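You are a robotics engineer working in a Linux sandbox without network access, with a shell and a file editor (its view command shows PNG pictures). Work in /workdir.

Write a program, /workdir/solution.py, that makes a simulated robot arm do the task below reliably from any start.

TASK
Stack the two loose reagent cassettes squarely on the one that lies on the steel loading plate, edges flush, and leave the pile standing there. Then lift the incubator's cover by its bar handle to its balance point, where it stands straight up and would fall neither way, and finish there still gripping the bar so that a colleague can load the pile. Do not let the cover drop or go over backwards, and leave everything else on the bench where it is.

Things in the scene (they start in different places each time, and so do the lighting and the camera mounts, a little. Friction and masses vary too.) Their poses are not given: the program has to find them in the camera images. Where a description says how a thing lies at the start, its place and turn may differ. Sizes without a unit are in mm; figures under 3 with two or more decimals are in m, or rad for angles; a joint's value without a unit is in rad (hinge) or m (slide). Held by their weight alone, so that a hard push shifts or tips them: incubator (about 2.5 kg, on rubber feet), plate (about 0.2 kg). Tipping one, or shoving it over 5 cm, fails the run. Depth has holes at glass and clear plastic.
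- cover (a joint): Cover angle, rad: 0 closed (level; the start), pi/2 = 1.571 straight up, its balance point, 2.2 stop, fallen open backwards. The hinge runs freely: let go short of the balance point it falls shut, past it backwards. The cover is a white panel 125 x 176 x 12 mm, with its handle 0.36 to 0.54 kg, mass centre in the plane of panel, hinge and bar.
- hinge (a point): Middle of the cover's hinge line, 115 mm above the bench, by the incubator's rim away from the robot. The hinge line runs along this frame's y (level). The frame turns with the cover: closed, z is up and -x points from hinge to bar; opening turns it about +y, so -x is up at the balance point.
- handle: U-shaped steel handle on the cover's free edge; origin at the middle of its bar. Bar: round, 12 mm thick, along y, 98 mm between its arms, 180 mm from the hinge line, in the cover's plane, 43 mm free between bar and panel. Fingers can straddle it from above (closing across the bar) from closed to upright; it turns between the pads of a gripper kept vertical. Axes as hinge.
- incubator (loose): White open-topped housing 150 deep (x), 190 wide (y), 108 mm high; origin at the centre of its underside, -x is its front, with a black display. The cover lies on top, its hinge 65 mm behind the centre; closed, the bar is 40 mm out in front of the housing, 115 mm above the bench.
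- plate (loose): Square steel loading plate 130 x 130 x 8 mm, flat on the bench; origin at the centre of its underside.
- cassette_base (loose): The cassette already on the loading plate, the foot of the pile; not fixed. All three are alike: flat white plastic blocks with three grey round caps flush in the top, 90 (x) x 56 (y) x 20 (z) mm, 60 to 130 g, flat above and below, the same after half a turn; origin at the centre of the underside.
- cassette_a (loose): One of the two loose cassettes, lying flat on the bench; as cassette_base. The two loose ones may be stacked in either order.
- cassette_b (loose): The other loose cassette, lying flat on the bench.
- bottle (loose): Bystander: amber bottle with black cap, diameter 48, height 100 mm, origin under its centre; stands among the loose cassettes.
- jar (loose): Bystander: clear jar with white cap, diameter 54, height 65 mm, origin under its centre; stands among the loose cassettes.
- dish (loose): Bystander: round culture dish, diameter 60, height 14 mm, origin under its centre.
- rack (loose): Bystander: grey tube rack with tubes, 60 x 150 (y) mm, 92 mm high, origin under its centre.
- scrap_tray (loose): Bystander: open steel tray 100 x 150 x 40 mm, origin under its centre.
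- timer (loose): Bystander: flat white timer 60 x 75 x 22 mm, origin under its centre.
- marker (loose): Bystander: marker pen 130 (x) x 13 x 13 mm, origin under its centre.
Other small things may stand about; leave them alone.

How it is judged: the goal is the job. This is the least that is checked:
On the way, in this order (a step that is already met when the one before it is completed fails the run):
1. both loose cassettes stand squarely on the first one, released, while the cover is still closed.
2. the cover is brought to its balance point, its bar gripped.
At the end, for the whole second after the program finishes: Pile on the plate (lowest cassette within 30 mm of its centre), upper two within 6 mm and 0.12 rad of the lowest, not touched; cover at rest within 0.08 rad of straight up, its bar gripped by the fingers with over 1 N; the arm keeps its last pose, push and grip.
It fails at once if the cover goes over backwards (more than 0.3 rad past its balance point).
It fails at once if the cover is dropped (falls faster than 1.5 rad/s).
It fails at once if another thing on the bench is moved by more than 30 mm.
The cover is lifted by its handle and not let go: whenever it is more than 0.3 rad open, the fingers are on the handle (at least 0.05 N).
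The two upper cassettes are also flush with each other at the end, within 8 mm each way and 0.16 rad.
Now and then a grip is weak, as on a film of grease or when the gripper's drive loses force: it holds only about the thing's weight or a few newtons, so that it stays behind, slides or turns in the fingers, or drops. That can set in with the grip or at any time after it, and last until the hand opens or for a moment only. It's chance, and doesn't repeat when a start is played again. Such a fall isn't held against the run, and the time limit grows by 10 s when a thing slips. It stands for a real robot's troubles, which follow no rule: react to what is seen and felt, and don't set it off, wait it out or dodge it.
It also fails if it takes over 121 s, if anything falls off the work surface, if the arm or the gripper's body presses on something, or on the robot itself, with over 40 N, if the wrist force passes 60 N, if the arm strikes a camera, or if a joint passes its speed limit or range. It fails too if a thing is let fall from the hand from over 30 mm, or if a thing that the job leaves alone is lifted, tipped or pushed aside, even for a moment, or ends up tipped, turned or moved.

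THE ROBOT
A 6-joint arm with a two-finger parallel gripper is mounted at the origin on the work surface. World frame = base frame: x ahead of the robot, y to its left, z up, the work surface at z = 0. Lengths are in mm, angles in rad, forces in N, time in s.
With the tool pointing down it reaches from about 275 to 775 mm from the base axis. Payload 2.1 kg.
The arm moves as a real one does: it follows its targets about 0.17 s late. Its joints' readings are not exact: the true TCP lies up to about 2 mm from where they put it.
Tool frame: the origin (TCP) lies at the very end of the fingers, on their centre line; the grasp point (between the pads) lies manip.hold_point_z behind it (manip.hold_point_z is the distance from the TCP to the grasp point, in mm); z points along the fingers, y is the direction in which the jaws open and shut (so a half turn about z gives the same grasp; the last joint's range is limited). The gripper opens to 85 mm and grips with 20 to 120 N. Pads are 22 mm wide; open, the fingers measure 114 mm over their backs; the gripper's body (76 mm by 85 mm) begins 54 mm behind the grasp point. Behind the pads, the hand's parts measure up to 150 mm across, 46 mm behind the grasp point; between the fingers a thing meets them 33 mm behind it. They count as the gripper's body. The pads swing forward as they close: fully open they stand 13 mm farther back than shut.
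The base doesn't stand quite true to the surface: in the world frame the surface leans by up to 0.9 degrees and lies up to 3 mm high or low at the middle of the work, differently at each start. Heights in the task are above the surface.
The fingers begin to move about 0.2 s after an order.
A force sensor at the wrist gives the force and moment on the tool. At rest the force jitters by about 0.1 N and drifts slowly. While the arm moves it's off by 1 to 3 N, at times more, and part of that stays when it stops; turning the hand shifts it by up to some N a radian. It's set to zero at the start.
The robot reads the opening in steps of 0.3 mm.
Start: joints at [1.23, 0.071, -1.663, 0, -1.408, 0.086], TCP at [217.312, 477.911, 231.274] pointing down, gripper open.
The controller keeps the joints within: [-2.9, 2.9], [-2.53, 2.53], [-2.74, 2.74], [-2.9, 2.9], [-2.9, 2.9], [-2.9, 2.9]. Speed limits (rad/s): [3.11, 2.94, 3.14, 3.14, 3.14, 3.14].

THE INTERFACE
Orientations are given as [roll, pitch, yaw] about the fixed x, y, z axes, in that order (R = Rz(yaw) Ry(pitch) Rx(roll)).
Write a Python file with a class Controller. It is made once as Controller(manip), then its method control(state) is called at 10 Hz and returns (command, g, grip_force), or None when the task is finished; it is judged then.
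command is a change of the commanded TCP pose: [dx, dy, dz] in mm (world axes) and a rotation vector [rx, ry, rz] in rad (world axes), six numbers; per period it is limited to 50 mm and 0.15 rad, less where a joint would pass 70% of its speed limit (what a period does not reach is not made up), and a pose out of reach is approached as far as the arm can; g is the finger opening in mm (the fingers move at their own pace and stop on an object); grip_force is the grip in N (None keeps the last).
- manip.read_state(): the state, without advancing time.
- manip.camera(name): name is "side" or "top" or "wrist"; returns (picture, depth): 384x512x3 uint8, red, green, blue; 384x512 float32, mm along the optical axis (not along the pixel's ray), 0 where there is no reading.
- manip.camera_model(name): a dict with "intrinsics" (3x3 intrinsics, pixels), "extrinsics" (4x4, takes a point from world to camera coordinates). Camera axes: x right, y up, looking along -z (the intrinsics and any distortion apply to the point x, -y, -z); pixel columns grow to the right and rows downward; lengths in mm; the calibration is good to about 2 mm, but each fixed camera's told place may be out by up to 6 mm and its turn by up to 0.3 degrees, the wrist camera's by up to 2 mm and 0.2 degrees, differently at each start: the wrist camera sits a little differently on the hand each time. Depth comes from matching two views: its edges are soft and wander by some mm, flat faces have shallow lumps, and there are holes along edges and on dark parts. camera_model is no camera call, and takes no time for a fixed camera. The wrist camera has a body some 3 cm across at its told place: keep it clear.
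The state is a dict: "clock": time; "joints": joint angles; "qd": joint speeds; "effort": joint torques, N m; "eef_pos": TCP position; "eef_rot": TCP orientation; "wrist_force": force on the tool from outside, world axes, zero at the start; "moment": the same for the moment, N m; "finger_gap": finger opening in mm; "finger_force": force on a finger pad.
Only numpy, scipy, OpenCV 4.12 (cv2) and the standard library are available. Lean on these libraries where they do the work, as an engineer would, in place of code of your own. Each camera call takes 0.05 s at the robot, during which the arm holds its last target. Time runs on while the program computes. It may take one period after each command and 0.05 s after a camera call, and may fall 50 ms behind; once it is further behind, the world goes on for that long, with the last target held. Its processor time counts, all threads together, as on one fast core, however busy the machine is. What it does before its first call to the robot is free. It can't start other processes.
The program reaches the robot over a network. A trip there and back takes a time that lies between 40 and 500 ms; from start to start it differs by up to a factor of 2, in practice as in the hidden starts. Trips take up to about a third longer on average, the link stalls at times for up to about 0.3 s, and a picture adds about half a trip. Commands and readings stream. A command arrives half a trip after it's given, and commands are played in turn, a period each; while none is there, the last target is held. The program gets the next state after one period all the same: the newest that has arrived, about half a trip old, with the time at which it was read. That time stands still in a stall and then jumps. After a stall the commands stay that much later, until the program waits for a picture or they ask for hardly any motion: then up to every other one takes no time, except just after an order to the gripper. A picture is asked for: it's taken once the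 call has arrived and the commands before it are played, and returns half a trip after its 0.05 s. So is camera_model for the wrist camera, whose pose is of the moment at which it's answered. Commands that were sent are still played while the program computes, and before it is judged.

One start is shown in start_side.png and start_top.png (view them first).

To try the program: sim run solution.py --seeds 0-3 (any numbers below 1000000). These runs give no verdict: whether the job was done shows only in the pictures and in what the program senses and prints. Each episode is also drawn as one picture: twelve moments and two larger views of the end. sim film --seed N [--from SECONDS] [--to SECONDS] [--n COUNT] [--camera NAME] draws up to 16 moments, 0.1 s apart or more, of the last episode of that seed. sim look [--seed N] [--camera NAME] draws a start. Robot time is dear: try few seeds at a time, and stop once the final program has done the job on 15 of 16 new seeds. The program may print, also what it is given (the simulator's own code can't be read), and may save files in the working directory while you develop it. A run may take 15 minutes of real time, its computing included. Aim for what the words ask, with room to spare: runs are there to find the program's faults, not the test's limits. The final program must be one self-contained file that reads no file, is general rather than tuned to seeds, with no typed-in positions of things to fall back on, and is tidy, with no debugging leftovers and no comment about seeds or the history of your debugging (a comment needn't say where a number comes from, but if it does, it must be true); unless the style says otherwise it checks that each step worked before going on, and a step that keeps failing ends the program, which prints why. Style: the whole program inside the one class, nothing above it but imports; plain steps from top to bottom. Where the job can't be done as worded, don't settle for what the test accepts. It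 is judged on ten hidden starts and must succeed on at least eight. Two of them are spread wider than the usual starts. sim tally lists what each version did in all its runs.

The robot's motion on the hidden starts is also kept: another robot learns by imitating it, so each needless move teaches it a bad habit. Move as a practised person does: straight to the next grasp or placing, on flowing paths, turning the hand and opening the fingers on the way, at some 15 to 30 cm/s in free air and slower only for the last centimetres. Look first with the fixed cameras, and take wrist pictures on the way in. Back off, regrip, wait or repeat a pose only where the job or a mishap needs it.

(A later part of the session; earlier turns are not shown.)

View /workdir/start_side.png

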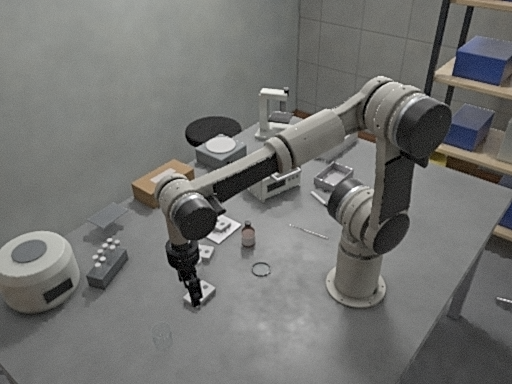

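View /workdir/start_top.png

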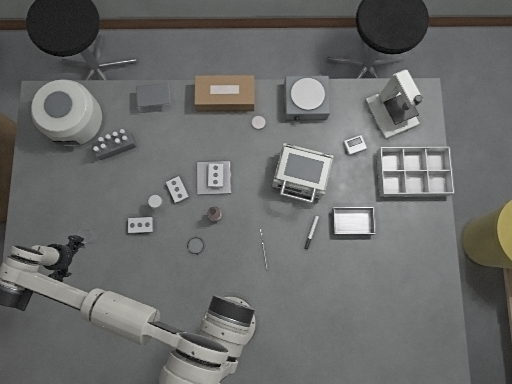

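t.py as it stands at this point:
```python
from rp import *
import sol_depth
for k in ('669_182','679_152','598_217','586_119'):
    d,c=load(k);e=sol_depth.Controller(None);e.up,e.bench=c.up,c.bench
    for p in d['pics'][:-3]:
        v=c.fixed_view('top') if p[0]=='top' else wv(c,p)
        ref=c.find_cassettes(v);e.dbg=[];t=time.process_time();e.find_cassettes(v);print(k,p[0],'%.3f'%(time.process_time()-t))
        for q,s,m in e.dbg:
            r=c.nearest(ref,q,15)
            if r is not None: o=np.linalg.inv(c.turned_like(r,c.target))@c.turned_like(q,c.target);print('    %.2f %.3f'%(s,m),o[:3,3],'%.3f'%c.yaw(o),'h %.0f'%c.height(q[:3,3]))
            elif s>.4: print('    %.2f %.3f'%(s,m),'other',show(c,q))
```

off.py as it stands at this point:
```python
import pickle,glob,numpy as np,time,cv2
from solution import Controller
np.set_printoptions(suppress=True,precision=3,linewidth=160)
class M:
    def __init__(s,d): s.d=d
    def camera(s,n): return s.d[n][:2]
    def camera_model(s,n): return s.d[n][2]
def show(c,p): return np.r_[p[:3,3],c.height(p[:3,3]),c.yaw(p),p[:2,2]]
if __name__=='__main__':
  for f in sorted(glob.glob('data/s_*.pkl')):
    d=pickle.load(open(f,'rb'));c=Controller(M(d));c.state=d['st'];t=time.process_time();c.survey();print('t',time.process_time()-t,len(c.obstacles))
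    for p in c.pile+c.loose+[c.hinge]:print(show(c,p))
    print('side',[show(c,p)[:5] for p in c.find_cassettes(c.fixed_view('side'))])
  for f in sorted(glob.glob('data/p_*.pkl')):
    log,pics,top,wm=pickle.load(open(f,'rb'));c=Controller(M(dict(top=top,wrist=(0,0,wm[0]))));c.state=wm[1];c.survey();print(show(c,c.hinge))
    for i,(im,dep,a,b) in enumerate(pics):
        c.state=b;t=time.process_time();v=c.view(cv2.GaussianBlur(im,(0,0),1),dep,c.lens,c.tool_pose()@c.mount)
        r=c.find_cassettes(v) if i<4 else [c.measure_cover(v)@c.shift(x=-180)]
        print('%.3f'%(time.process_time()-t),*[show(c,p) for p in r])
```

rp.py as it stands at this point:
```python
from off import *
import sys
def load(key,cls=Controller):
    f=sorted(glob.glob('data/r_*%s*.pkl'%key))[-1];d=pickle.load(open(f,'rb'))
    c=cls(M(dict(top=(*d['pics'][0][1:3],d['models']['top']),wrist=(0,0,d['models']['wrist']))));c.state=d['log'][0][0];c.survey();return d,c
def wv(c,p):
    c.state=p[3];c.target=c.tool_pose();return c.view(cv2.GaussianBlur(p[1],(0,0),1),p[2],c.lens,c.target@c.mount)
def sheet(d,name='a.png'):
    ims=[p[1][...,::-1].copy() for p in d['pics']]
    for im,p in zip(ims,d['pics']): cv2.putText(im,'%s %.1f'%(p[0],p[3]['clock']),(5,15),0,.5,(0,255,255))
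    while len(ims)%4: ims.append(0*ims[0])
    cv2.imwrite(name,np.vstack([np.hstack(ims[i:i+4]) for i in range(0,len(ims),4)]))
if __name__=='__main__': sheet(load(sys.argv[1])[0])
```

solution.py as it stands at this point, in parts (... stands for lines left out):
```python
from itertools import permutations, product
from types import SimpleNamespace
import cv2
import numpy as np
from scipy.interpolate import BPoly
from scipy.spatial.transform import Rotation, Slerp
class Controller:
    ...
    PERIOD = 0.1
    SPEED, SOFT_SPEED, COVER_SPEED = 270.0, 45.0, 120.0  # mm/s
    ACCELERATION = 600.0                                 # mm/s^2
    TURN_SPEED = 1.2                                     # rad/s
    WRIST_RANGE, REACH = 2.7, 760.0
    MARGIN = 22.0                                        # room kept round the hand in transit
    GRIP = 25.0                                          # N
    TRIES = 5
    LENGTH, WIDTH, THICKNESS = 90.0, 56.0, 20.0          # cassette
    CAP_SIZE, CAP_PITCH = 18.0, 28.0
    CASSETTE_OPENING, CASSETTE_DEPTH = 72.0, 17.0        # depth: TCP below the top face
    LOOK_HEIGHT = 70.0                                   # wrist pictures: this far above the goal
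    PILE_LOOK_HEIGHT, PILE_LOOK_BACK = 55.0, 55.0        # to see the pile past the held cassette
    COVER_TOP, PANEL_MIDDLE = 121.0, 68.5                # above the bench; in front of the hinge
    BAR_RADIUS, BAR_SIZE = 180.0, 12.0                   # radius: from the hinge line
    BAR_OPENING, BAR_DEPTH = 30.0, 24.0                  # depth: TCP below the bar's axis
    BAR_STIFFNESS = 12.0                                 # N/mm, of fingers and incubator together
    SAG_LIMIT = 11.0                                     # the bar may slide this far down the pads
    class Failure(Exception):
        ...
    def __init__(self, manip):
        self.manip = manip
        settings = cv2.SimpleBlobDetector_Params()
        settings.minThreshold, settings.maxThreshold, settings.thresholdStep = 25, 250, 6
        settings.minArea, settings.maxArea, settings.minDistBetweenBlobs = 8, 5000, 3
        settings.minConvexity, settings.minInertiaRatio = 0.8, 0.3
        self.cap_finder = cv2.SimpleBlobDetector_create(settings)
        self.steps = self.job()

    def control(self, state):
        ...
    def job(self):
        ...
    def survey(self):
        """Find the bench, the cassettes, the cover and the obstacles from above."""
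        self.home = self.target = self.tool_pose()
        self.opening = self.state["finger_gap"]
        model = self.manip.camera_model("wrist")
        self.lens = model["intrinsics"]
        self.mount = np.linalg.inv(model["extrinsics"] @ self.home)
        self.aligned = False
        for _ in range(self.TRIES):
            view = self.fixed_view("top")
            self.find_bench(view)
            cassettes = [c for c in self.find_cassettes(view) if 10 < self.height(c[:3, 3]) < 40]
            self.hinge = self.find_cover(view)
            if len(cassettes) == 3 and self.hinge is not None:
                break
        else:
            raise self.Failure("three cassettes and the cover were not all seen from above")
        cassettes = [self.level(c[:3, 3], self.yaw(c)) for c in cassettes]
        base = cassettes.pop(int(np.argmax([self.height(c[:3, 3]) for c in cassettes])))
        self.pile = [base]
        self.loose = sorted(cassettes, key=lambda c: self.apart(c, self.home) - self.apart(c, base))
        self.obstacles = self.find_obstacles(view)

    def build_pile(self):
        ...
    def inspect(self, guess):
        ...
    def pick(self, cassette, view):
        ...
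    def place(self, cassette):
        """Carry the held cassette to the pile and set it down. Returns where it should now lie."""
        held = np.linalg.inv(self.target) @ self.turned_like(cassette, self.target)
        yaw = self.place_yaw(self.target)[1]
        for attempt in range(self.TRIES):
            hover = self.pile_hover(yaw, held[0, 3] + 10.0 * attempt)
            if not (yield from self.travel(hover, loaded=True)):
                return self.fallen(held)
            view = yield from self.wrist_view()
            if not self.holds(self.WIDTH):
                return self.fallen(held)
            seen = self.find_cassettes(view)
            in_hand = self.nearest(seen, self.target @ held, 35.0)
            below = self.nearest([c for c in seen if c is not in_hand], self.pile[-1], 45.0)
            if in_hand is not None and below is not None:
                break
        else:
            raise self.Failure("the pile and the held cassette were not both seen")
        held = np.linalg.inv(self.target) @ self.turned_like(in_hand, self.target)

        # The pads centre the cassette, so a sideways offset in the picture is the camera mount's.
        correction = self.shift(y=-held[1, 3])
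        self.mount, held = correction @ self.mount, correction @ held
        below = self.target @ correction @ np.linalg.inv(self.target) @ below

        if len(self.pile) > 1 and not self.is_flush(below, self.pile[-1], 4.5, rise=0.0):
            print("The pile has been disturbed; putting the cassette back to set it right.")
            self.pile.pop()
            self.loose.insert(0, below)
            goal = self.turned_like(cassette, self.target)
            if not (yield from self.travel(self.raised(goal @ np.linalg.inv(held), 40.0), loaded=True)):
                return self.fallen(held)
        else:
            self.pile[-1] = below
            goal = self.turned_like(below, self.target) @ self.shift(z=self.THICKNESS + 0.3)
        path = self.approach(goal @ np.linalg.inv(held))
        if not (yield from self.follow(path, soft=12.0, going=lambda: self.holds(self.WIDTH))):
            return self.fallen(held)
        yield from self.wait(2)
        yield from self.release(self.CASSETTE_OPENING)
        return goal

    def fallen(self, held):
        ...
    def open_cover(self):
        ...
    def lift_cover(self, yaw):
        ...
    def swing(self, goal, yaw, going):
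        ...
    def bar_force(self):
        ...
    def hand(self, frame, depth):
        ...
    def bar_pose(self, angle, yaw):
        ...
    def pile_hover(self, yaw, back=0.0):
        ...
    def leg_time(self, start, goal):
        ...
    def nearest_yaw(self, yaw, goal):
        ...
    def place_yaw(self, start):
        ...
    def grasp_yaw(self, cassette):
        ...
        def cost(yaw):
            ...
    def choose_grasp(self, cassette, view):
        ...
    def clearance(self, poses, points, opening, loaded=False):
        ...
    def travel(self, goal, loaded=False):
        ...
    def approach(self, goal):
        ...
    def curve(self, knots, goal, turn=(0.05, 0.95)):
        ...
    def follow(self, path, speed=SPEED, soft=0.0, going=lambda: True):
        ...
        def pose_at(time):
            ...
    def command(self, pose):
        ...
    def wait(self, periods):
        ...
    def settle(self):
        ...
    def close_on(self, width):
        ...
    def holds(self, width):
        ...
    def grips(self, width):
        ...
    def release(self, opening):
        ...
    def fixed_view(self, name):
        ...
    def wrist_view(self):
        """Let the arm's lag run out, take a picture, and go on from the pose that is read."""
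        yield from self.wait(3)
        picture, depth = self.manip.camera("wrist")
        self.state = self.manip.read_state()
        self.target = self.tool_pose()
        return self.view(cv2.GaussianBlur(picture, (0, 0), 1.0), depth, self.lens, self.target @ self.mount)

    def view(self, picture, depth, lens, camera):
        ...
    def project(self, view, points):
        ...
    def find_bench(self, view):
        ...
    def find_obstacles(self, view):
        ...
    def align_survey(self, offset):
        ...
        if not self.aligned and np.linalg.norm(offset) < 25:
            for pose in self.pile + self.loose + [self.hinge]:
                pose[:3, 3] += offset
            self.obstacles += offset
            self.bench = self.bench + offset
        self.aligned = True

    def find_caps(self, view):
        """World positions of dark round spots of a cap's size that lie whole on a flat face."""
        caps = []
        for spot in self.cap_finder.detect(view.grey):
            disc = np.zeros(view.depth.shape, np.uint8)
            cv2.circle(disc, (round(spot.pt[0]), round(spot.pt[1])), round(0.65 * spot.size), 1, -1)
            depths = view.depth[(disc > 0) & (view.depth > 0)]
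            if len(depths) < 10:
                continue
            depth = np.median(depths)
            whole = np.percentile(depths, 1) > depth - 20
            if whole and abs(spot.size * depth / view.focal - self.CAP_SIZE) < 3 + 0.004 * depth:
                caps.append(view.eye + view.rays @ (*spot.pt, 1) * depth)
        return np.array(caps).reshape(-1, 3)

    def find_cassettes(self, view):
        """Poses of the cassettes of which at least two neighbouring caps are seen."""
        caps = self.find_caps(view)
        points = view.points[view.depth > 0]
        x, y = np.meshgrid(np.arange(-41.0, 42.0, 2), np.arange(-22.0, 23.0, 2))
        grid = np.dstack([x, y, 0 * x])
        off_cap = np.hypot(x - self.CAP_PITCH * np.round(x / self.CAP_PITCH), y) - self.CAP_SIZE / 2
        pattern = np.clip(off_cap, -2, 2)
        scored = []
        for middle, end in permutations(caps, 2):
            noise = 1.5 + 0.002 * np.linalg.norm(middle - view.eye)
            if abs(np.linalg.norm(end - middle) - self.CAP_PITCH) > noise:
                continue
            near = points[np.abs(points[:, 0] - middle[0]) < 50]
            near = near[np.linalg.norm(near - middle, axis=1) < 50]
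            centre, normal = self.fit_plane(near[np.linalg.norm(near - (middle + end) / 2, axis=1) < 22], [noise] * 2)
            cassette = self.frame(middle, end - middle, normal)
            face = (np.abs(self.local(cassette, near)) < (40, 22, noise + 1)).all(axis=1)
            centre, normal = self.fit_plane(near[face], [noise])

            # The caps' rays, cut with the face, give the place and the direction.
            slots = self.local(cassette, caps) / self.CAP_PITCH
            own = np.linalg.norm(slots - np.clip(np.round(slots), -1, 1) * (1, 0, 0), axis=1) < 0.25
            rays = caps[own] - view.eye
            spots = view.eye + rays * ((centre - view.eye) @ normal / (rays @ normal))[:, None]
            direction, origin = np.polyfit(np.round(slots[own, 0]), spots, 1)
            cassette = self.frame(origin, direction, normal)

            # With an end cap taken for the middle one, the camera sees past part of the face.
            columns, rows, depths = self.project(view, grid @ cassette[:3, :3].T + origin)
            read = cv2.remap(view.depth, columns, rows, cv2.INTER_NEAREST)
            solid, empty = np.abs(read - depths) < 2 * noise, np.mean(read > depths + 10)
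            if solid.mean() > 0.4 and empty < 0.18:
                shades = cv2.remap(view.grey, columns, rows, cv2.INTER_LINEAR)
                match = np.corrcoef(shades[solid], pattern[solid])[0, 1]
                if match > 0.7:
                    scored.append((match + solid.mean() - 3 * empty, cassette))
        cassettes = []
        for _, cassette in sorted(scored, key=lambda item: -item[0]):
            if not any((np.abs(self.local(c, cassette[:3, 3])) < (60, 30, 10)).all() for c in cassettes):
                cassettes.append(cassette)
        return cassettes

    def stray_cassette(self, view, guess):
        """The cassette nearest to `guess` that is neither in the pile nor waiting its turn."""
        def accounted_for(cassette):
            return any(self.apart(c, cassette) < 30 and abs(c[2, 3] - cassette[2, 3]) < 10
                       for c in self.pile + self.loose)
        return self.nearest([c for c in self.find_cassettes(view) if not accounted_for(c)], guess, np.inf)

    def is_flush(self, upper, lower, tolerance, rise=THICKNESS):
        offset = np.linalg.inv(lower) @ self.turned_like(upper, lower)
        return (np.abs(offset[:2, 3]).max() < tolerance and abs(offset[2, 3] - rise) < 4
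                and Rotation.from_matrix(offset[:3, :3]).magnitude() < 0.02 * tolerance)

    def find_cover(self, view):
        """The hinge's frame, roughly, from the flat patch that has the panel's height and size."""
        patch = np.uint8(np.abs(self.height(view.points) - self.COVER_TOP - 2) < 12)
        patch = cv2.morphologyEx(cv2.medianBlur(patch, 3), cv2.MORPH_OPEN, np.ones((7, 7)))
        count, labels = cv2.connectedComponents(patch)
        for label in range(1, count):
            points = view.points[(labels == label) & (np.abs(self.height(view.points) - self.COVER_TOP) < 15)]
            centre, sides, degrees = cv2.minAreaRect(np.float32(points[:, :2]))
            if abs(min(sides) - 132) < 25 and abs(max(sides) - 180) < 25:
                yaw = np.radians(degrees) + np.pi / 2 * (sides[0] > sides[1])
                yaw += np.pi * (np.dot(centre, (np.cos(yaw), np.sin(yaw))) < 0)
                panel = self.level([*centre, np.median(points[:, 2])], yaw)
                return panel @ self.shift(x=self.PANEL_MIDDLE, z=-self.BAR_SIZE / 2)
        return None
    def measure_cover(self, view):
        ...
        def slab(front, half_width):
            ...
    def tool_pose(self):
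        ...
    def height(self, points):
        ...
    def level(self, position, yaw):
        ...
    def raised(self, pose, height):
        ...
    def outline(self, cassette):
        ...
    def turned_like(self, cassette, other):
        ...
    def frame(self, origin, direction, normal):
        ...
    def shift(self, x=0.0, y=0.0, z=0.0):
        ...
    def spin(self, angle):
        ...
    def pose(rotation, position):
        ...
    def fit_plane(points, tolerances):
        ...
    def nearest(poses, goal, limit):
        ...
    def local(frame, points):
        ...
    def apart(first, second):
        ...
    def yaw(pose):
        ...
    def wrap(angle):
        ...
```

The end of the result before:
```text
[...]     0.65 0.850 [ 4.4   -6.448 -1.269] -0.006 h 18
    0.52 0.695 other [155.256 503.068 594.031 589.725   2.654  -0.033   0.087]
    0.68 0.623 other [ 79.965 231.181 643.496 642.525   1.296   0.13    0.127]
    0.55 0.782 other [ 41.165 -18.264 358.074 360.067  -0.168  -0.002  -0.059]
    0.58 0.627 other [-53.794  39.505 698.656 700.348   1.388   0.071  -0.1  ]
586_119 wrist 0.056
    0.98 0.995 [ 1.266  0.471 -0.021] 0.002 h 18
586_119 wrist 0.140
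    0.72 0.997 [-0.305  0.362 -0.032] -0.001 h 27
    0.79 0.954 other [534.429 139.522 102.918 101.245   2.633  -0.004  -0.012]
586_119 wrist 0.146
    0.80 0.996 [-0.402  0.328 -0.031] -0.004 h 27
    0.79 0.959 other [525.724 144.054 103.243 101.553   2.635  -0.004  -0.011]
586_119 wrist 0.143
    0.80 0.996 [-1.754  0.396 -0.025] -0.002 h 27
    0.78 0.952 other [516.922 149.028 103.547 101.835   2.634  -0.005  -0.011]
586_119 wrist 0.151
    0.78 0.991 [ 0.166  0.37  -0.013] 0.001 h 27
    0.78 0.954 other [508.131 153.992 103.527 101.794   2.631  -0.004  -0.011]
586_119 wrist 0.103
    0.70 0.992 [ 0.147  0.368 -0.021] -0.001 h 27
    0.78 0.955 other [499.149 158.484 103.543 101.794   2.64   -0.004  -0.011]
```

```bash
cd /workdir; cp sol_caps.py solution.py; mkdir -p looks; for i in $(seq 100 135); do p=$(sim look --seed $i --camera top | awk '{print $2}'); cp $p looks/$i.png; done; python3 - <<'E'
import cv2,numpy as np
ims=[cv2.imread('looks/%d.png'%i) for i in range(100,136)];print(ims[0].shape)
s=ims[0].shape[1]/512
ims=[cv2.resize(m[int(90*s):int(270*s),int(60*s):int(400*s)],(476,252),interpolation=cv2.INTER_CUBIC) for m in ims]
cv2.imwrite('a.png',np.vstack([np.hstack(ims[i:i+4]) for i in range(0,36,4)]))
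E
```

View /workdir/a.png

```text
(384, 512, 3)
```

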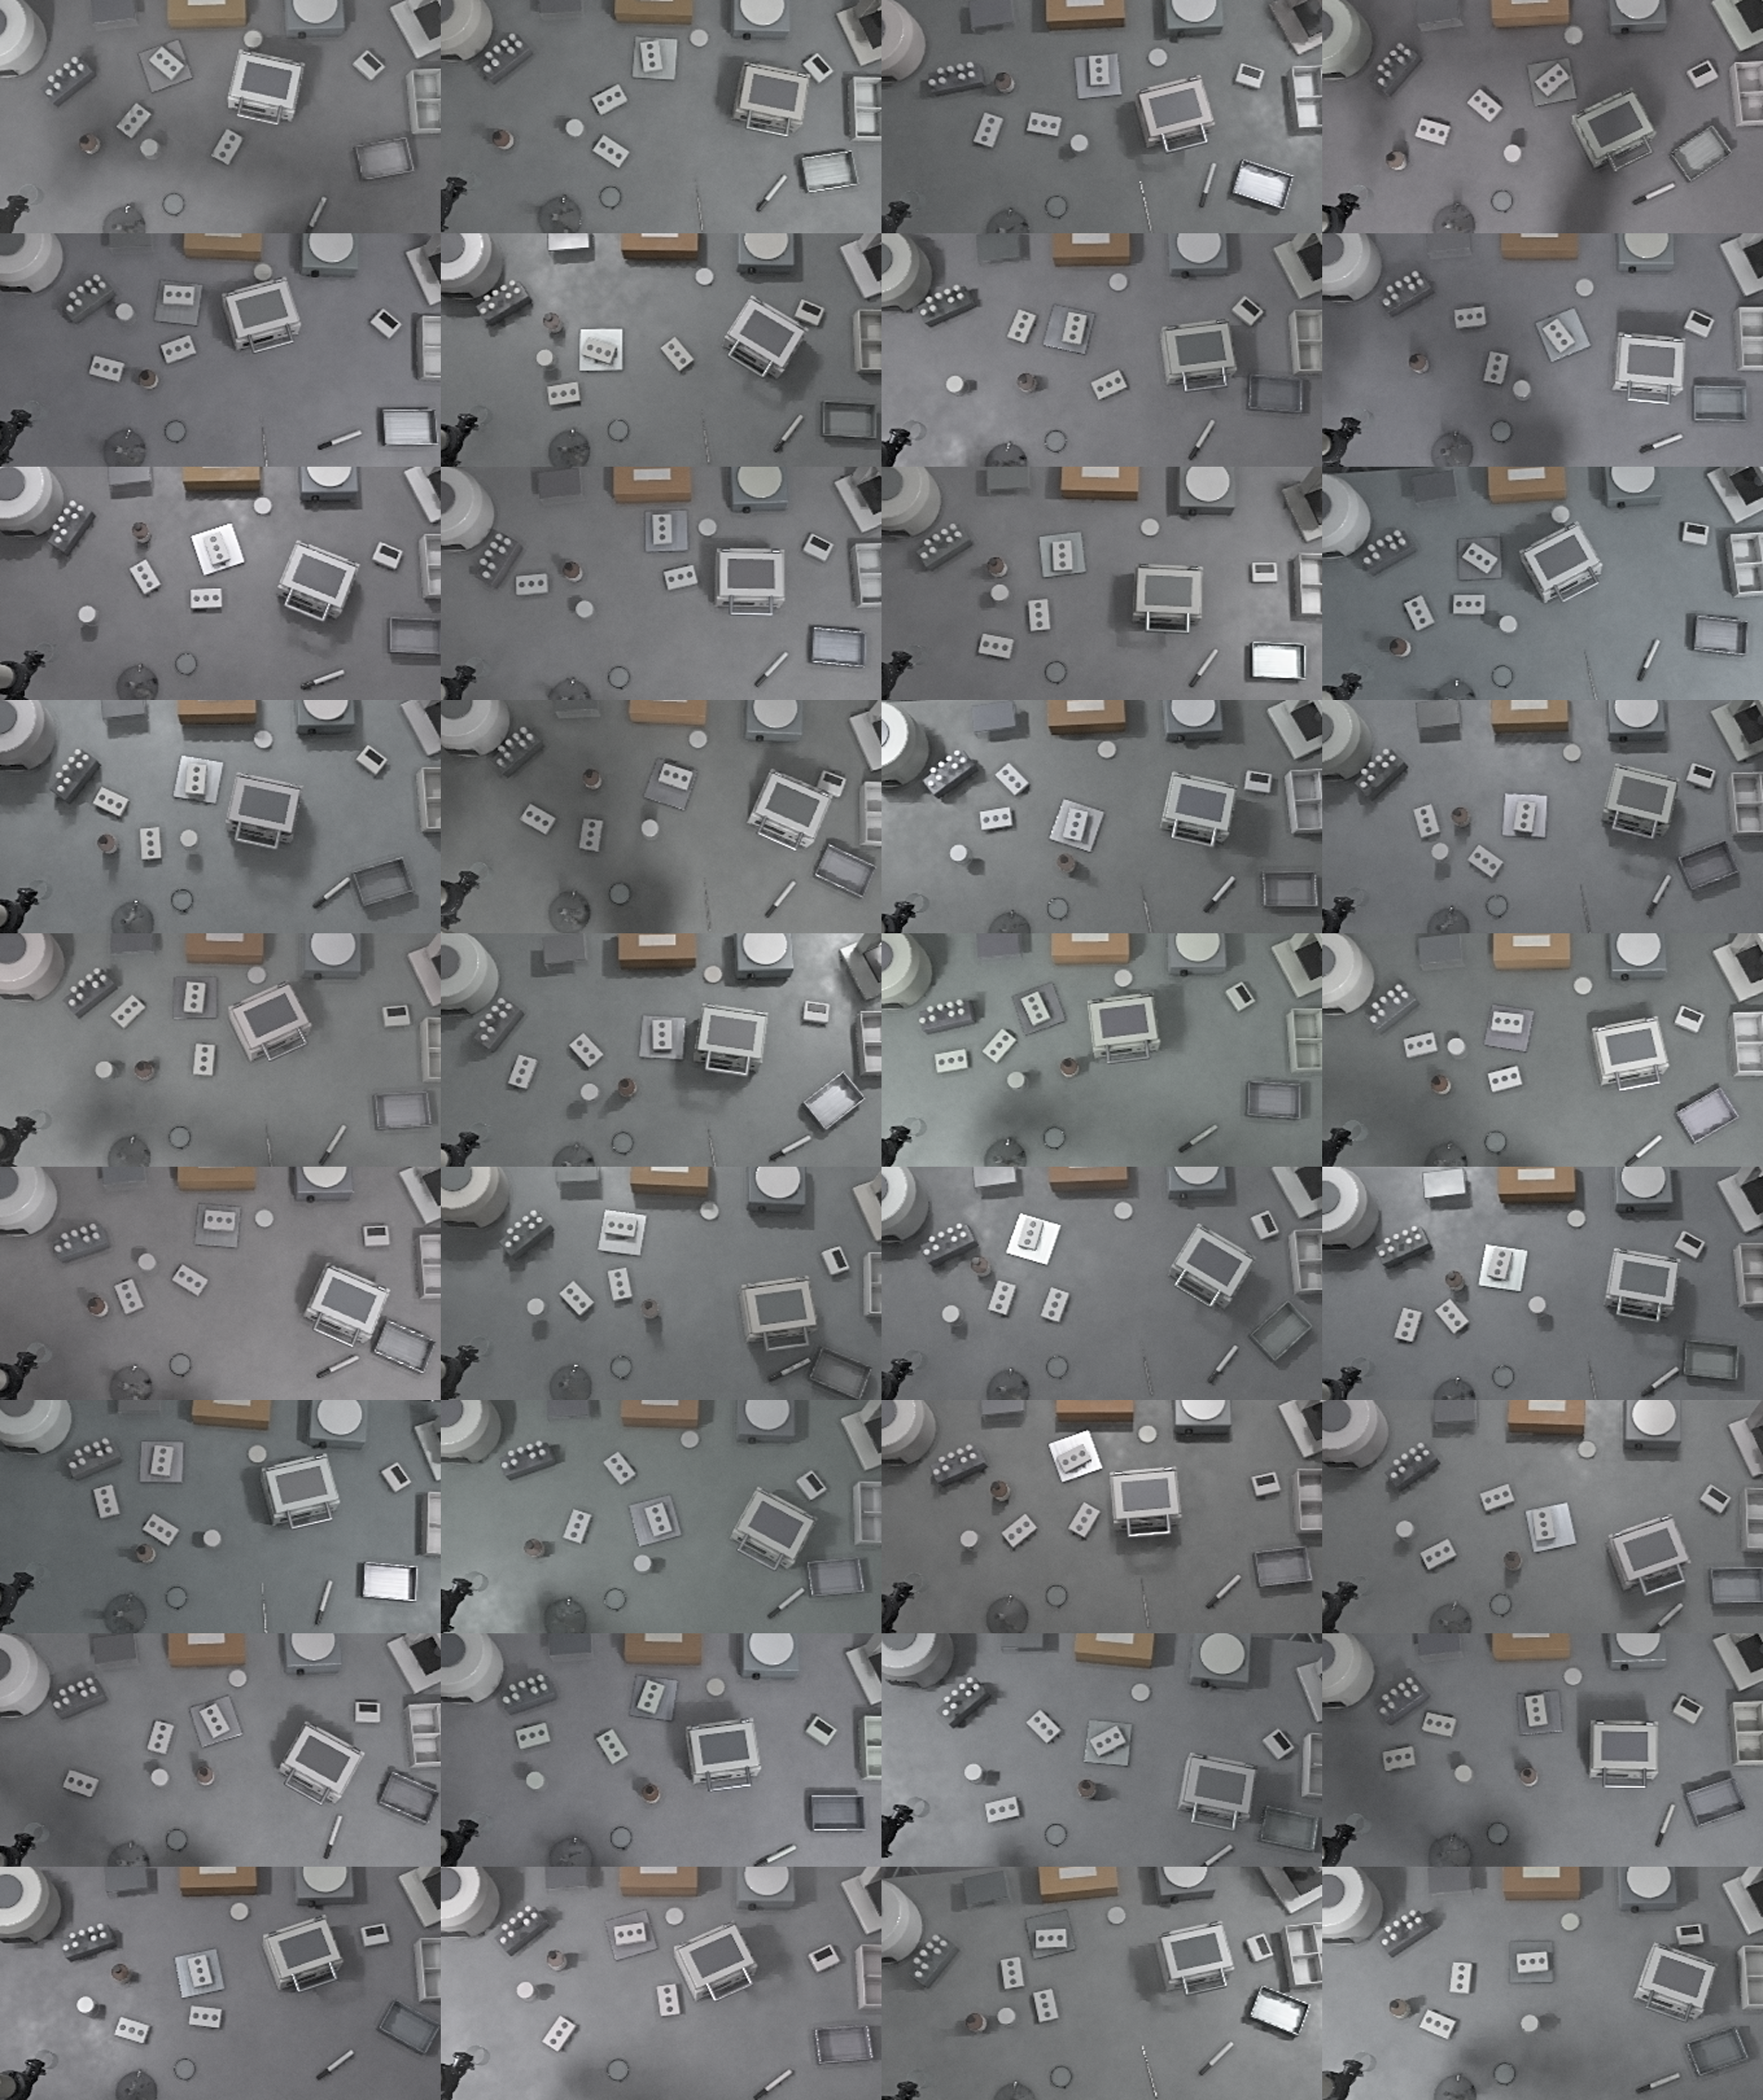

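```bash
cd /workdir; python3 - <<'E'
s=open('solution.py').read()
def rep(a,b):
    global s
    assert s.count(a)==1,a
    s=s.replace(a,b)
def between(a,b,new):
    global s
    i=s.index(a);j=s.index(b,i);s=s[:i]+new+s[j:]
between("        settings = cv2.Simple","        self.steps = self.job()","")
rep("self.view(cv2.GaussianBlur(picture, (0, 0), 1.0), depth","self.view(picture, depth")
between("    def find_caps(","    def stray_cassette",'''    def find_caps(self, view):
        """World positions of the round rims of a cap's size that lie whole on a face. Rims are
        traced in local contrast, which gloss and soft shadows hardly change."""
        shade = np.log(np.float32(view.grey) + 10)
        contrast = cv2.GaussianBlur(shade, (0, 0), 0.8) - cv2.GaussianBlur(shade, (0, 0), 2.5)
        depth = cv2.medianBlur(view.depth, 5)
        rims = []
        for level in (-0.008, -0.016, -0.03, -0.06):
            for contour in cv2.findContours(np.uint8(contrast < level), cv2.RETR_LIST, cv2.CHAIN_APPROX_NONE)[0]:
                if not 8 <= len(contour) < 250:
                    continue
                contour = contour[:, 0]
                pixel = depth[tuple(contour[0, ::-1])] / view.focal
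                if not 1.5 * self.CAP_SIZE < len(contour) * pixel < 4 * self.CAP_SIZE:
                    continue
                centre, axes, degrees = cv2.fitEllipseDirect(contour)
                if abs((max(axes) + 0.7) * pixel - self.CAP_SIZE) > 2 + 1.3 * pixel or min(axes) < 0.55 * max(axes):
                    continue
                turned = (contour - centre) @ self.spin(np.radians(degrees))[:2, :2]
                error = np.std(np.linalg.norm(turned / axes, axis=1)) * np.mean(axes)
                if error < 0.7:
                    rims.append((error, centre, max(axes)))
        caps = []
        for _, centre, size in sorted(rims):
            disc = cv2.circle(np.zeros(depth.shape, np.uint8), np.int32(np.round(centre)), round(0.62 * size + 1), 1, -1)
            depths = view.depth[(disc > 0) & (view.depth > 0)]
            if len(depths) > 10 and np.percentile(depths, 1) > np.median(depths) - 20:
                cap = view.eye + view.rays @ (*centre, 1) * np.median(depths)
                if all(np.linalg.norm(cap - other) > self.CAP_SIZE / 2 for other in caps):
                    caps.append(cap)
        return np.array(caps).reshape(-1, 3)

    def find_cassettes(self, view, least_caps=2):
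        """Poses of the cassettes of which at least `least_caps` neighbouring caps are seen."""
        caps = self.find_caps(view)
        points = view.points[view.depth > 0]
        scored = []
        for middle, end in permutations(caps, 2):
            noise = 1.5 + 0.002 * np.linalg.norm(middle - view.eye)
            if abs(np.linalg.norm(end - middle) - self.CAP_PITCH) > noise:
                continue
            cassette = self.frame(middle, end - middle, self.up)
            slots = (caps - middle) @ (end - middle) / np.sum((end - middle) ** 2)
            slots = np.clip(np.round(slots), -1, 1)
            own = np.linalg.norm(caps - middle - slots[:, None] * (end - middle), axis=1) < 1.5 * noise
            if own.sum() < least_caps:
                continue

            # The face's plane comes from the depth; the caps' rays, cut with it, give the rest.
            near = points[np.abs(points[:, 0] - middle[0]) < 50]
            near = near[np.linalg.norm(near - middle, axis=1) < 50]
            between = near[np.linalg.norm(near - (middle + end) / 2, axis=1) < 22]
            cassette = self.frame(middle, end - middle, self.fit_plane(between, (noise, noise))[1])
            face = near[(np.abs(self.local(cassette, near)) < (40, 22, noise + 1)).all(axis=1)]
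            if len(face) < 30:
                continue
            centre, normal = self.fit_plane(face, (noise,))
            rays = caps[own] - view.eye
            spots = view.eye + rays * ((centre - view.eye) @ normal / (rays @ normal))[:, None]
            direction, origin = np.polyfit(slots[own], spots, 1)
            cassette = self.frame(origin, direction, normal)
            support = self.support(view, cassette)
            if support > 0.35:
                scored.append((support + own.sum(), cassette))
        cassettes = []
        for _, cassette in sorted(scored, key=lambda item: -item[0]):
            if not any((np.abs(self.local(c, cassette[:3, 3])) < (60, 30, 10)).all() for c in cassettes):
                cassettes.append(cassette)
        return cassettes

    def support(self, view, cassette):
        """The share of a cassette's top that the depth confirms, less twice the share it sees past."""
        x, y = np.meshgrid(np.arange(-40.0, 41.0, 4), np.arange(-22.0, 23.0, 4))
        columns, rows, depths = self.project(view, np.dstack([x, y, 0 * x]) @ cassette[:3, :3].T + cassette[:3, 3])
        error = cv2.remap(view.depth, columns, rows, cv2.INTER_NEAREST) - depths
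        tolerance = 3 + 0.004 * depths
        return np.mean(np.abs(error) < tolerance) - 2 * np.mean(error > tolerance + 4)

''')
rep("            cassette = self.frame(middle, end - middle, self.up)\n","")
rep("[c for c in self.find_cassettes(view) if 10 <","[c for c in self.find_cassettes(view, 3) if 10 <")
rep("""        held = np.linalg.inv(self.target) @ self.turned_like(in_hand, self.target)
""","""        held = np.linalg.inv(self.target) @ self.turned_like(in_hand, self.target)
""")
rep("""            below = self.nearest([c for c in seen if c is not in_hand]""","""            if in_hand is None and self.support(view, self.target @ held) > 0.6:
                in_hand = self.target @ held
            below = self.nearest([c for c in seen if c is not in_hand]""")
open('solution.py','w').write(s)
E
sed -i 's/cv2.GaussianBlur(p\[1\],(0,0),1)/p[1]/' rp.py
cat > t.py <<'E'
from rp import *
import sol_caps
for k in ('669_182','679_152','598_217','586_119'):
    d,c=load(k);e=sol_caps.Controller(None);e.up,e.bench=c.up,c.bench
    for p in d['pics'][:-3]:
        v=c.fixed_view('top') if p[0]=='top' else wv(c,p)
        t=time.process_time();new=c.find_cassettes(v,3 if p[0]=='top' else 2);t=time.process_time()-t;n=len(c.find_caps(v))
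        if p[0]!='top':v.grey=cv2.GaussianBlur(v.grey,(0,0),1)
        ref=e.find_cassettes(v);print(k,p[0],'%.3f'%t,n,len(new),len(ref))
        for q in new:
            r=c.nearest(ref,q,15)
            if r is not None: o=np.linalg.inv(c.turned_like(r,c.target))@c.turned_like(q,c.target);print('    %.2f'%c.support(v,q),o[:3,3],'%.3f'%c.yaw(o),'h %.0f'%c.height(q[:3,3]))
            else: o=np.linalg.inv(c.target)@c.turned_like(q,c.target);print('    %.2f'%c.support(v,q),'new',o[:3,3],'%.3f'%c.yaw(o))
for f in sorted(glob.glob('data/s_*.pkl')):
    d=pickle.load(open(f,'rb'));c=Controller(M(d));c.state=d['st'];t=time.process_time();c.survey();print('t',time.process_time()-t,len(c.find_caps(c.fixed_view('top'))),[show(c,p)[[0,1,3,4]] for p in c.pile+c.loose])
# still pictures, with a flat stand-in depth
v=c.fixed_view('top');dd=np.float32(v.depth)
rows,cols=np.indices(dd.shape);ray=np.dstack([cols,rows,0*rows+1])@v.rays.T;flat=np.float32((22-v.eye[2])/ray[...,2]);m=d['top'][2]
for i in range(100,136):
    v=c.view(cv2.imread('looks/%d.png'%i)[...,::-1].copy(),flat,m['intrinsics'],np.linalg.inv(m['extrinsics']))
    print(i,[tuple(int(x) for x in p[:2,3]) for p in c.find_cassettes(v,3)],end=' | ')
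E
python3 t.py
```

```text
669_182 top 0.237 136 4 3
    0.99 [ 0.195 -0.163  0.017] 0.008 h 18
    0.97 [-1.109 -0.095 -0.096] 0.023 h 22
    0.96 new [-1295.628   204.532   227.663] -1.193
    0.90 [-0.997  0.262 -0.431] -0.001 h 29
669_182 wrist 0.102 3 1 1
    1.00 [ 0.135 -0.     0.002] 0.001 h 18
669_182 wrist 0.108 4 2 2
    0.92 [-0.008  0.045 -0.   ] -0.003 h 110
    0.86 [ 0.002  0.458 -0.002] -0.007 h 28
669_182 wrist 0.097 3 1 1
    1.00 [ 0.015  0.082 -0.001] -0.002 h 49
669_182 wrist 0.093 3 1 1
    1.00 [ 0.017  0.048 -0.   ] 0.000 h 21
669_182 wrist 0.127 5 2 2
    1.00 [ 0.219  0.704 -0.001] -0.011 h 48
    0.83 [0.045 0.031 0.   ] 0.000 h 129
669_182 wrist 0.095 3 1 1
    1.00 [-0.041  0.087 -0.   ] -0.001 h 69
669_182 wrist 0.038 0 0 0
679_152 top 0.303 132 4 3
    0.99 new [  26.983 -471.07   233.903] 0.247
    0.98 [ 1.082 -0.235 -0.158] 0.004 h 18
    0.97 [0.029 0.541 0.114] 0.014 h 21
    0.96 [-0.859 -0.634 -0.01 ] 0.020 h 24
679_152 wrist 0.089 3 1 1
    1.00 [ 0.035 -0.162  0.001] 0.004 h 13
679_152 wrist 0.150 6 2 2
    0.96 [ 0.259 -0.034  0.   ] 0.003 h 95
    0.76 [ 0.048 -0.048  0.   ] 0.003 h 19
679_152 wrist 0.092 3 1 1
    1.00 [-0.001  0.006 -0.   ] 0.001 h 40
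679_152 wrist 0.092 3 1 1
    1.00 [-0.051  0.1   -0.001] -0.002 h 12
679_152 wrist 0.137 5 2 2
    0.98 [ 0.151 -0.212 -0.   ] -0.008 h 115
    0.76 [ 0.125  0.068 -0.   ] -0.002 h 40
679_152 wrist 0.111 3 1 1
    0.99 [-0.009 -0.014 -0.   ] -0.001 h 60
679_152 wrist 0.044 0 0 0
598_217 top 0.470 150 3 3
    0.99 [-1.087  0.197 -0.392] -0.015 h 20
    0.95 [ 0.999  0.012 -0.343] 0.003 h 25
    0.93 [-1.127  0.283 -0.006] -0.020 h 20
598_217 wrist 0.122 3 1 1
    1.00 [-0.166  0.254  0.   ] 0.012 h 18
598_217 wrist 0.182 5 2 1
    0.97 new [ -0.514   0.652 -17.303] -0.002
    0.76 [ 0.075 -0.056 -0.   ] 0.006 h 25
598_217 wrist 0.182 5 2 1
    0.98 new [ -0.517   0.654 -17.3  ] -0.002
    0.88 [ 0.087  0.033 -0.   ] 0.008 h 26
598_217 wrist 0.198 6 2 1
    0.99 [-0.006 -0.297 -0.001] 0.008 h 26
    0.97 new [ -0.502   0.651 -17.32 ] -0.002
598_217 wrist 0.199 6 2 1
    1.00 [ 0.021 -0.339 -0.002] 0.011 h 26
    0.97 new [ -0.51   0.65 -17.31] -0.002
598_217 wrist 0.171 5 2 1
    0.98 new [ -0.514   0.657 -17.302] -0.002
    0.87 [-0.058 -0.168  0.001] 0.012 h 26
586_119 top 0.404 152 3 3
    0.96 [-0.27   0.607 -0.149] 0.021 h 27
    0.95 [-0.116 -0.103  0.076] -0.024 h 19
    0.94 [ 0.458 -0.174  0.038] -0.005 h 20
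586_119 wrist 0.091 3 1 1
    1.00 [ 0.012 -0.081 -0.   ] 0.003 h 18
586_119 wrist 0.145 5 2 1
    0.98 new [  0.606   0.382 -17.626] -0.000
    0.76 [-0.004  0.006  0.   ] 0.001 h 27
586_119 wrist 0.183 5 2 1
    0.98 new [  0.586   0.376 -17.634] 0.000
    0.85 [ 0.08  -0.099  0.   ] -0.002 h 27
586_119 wrist 0.154 6 2 1
    1.00 [-0.006 -0.035  0.   ] -0.002 h 27
    0.98 new [  0.6     0.406 -17.623] -0.000
586_119 wrist 0.157 5 2 1
    0.98 new [  0.614   0.38  -17.634] -0.000
    0.90 [-0.014  0.032 -0.001] 0.002 h 27
586_119 wrist 0.158 5 2 1
    0.98 new [  0.62    0.38  -17.632] -0.000
    0.76 [-0.001  0.028 -0.   ] 0.000 h 27
t 0.4244812590000002 153 [array([585.634, 119.238,  28.372,  -0.481]), array([484.588, 255.471,  20.408,   0.791]), array([475.664,  10.513,  19.78 ,  -0.905])]
t 0.37013438099999973 139 [array([679.166, 150.975,  26.28 ,  -2.381]), array([483.716, 486.068,  19.653,  -1.162]), array([511.826, 146.815,  22.12 ,  -0.67 ])]
t 0.32095498799999866 129 [array([669.562, 183.109,  26.283,  -0.04 ]), array([503.293, 477.979,  18.944,  -0.431]), array([510.957,  38.223,  17.69 ,  -1.988])]
t 0.4587816769999993 177 [array([597.107, 218.076,  27.584,  -1.105]), array([437.829, 312.873,  18.871,  -3.056]), array([439.45 , 158.908,  23.076,   0.128])]
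t 0.41585611400000033 162 [array([688.249,  52.93 ,  26.909,   2.639]), array([493.288, 507.825,  18.121,   2.687]), array([371.025, 261.19 ,  19.19 ,  -1.92 ])]
t 0.37176944400000167 147 [array([608.561, 170.746,  28.668,   1.368]), array([407.505, 464.816,  19.973,  -2.459]), array([473.441, 336.173,  21.549,   0.48 ])]
100 [(718, 152), (543, 249), (456, -26), (-60, 560)] | 101 [(271, 286), (447, 141), (604, 146), (736, 18)] | 102 [(528, 164), (690, -1), (516, 329), (159, -906), (1227, 633)] | 103 [(660, -39), (587, 164), (512, 318), (1299, 63)] | 104 [(553, 117), (721, 115), (55, -640), (500, 330), (-93, -958), (1216, 538)] | 105 [(533, -55), (550, 177), (423, 279), (763, -397)] | 106 [(441, -26), (616, 72), (627, 230), (1235, -668), (1001, 908)] | 107 [(654, 208), (496, 130), (590, -56)] | 108 [(502, 35), (572, 216), (655, 1)] | 109 [(716, -14), (555, 377), (563, -65), (-10, -613)] | 110 [(1194, 93), (635, 109), (368, 304), (1217, 462), (1198, 168), (456, 179)] | 111 [(469, 358), (489, 211), (631, 180), (-116, -492)] | 112 [(601, 318), (664, 63), (471, 199)] | 113 [(670, -53), (550, 359), (499, 201)] | 114 [(550, 307), (670, 261), (524, 69)] | 115 [(549, 44), (544, 337), (417, 162)] | 116 [(519, 40), (713, 66), (674, 268), (-81, -909)] | 117 [(593, -10), (493, 402), (552, 215)] | 118 [(682, 190), (527, 438), (568, 296)] | 119 [(573, 357), (636, 96), (463, 105), (-117, -239)] | 120 [(516, 264), (559, 82), (743, -8), (1094, 276)] | 121 [(548, 115), (728, 111), (508, 243)] | 122 [(511, 288), (485, 131), (342, -122), (707, 205)] | 123 [(611, 118), (433, 389), (1174, -213), (454, 261)] | 124 [(604, 332), (513, 169), (727, 166), (1189, -691), (1320, 860)] | 125 [(525, 241), (538, 0), (700, 114)] | 126 [(731, 72), (538, 44), (511, 237)] | 127 [(522, -9), (609, 127), (442, 301), (-48, -47)] | 128 [(458, 405), (591, 171), (638, 8)] | 129 [(713, 20), (602, 376), (562, 138), (71, -982)] | 130 [(624, 165), (377, 285), (574, -26), (1184, -733)] | 131 [(634, 302), (670, 9), (534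, 419)] | 132 [(447, 38), (413, 253), (586, 52), (1186, -648)] | 133 [(404, 292), (704, 82), (495, -27)] | 134 [(690, 143), (484, 160), (586, 259)] | 135 [(433, 301), (614, 21), (572, 235), (-15, -915), (22, -332)] |
```

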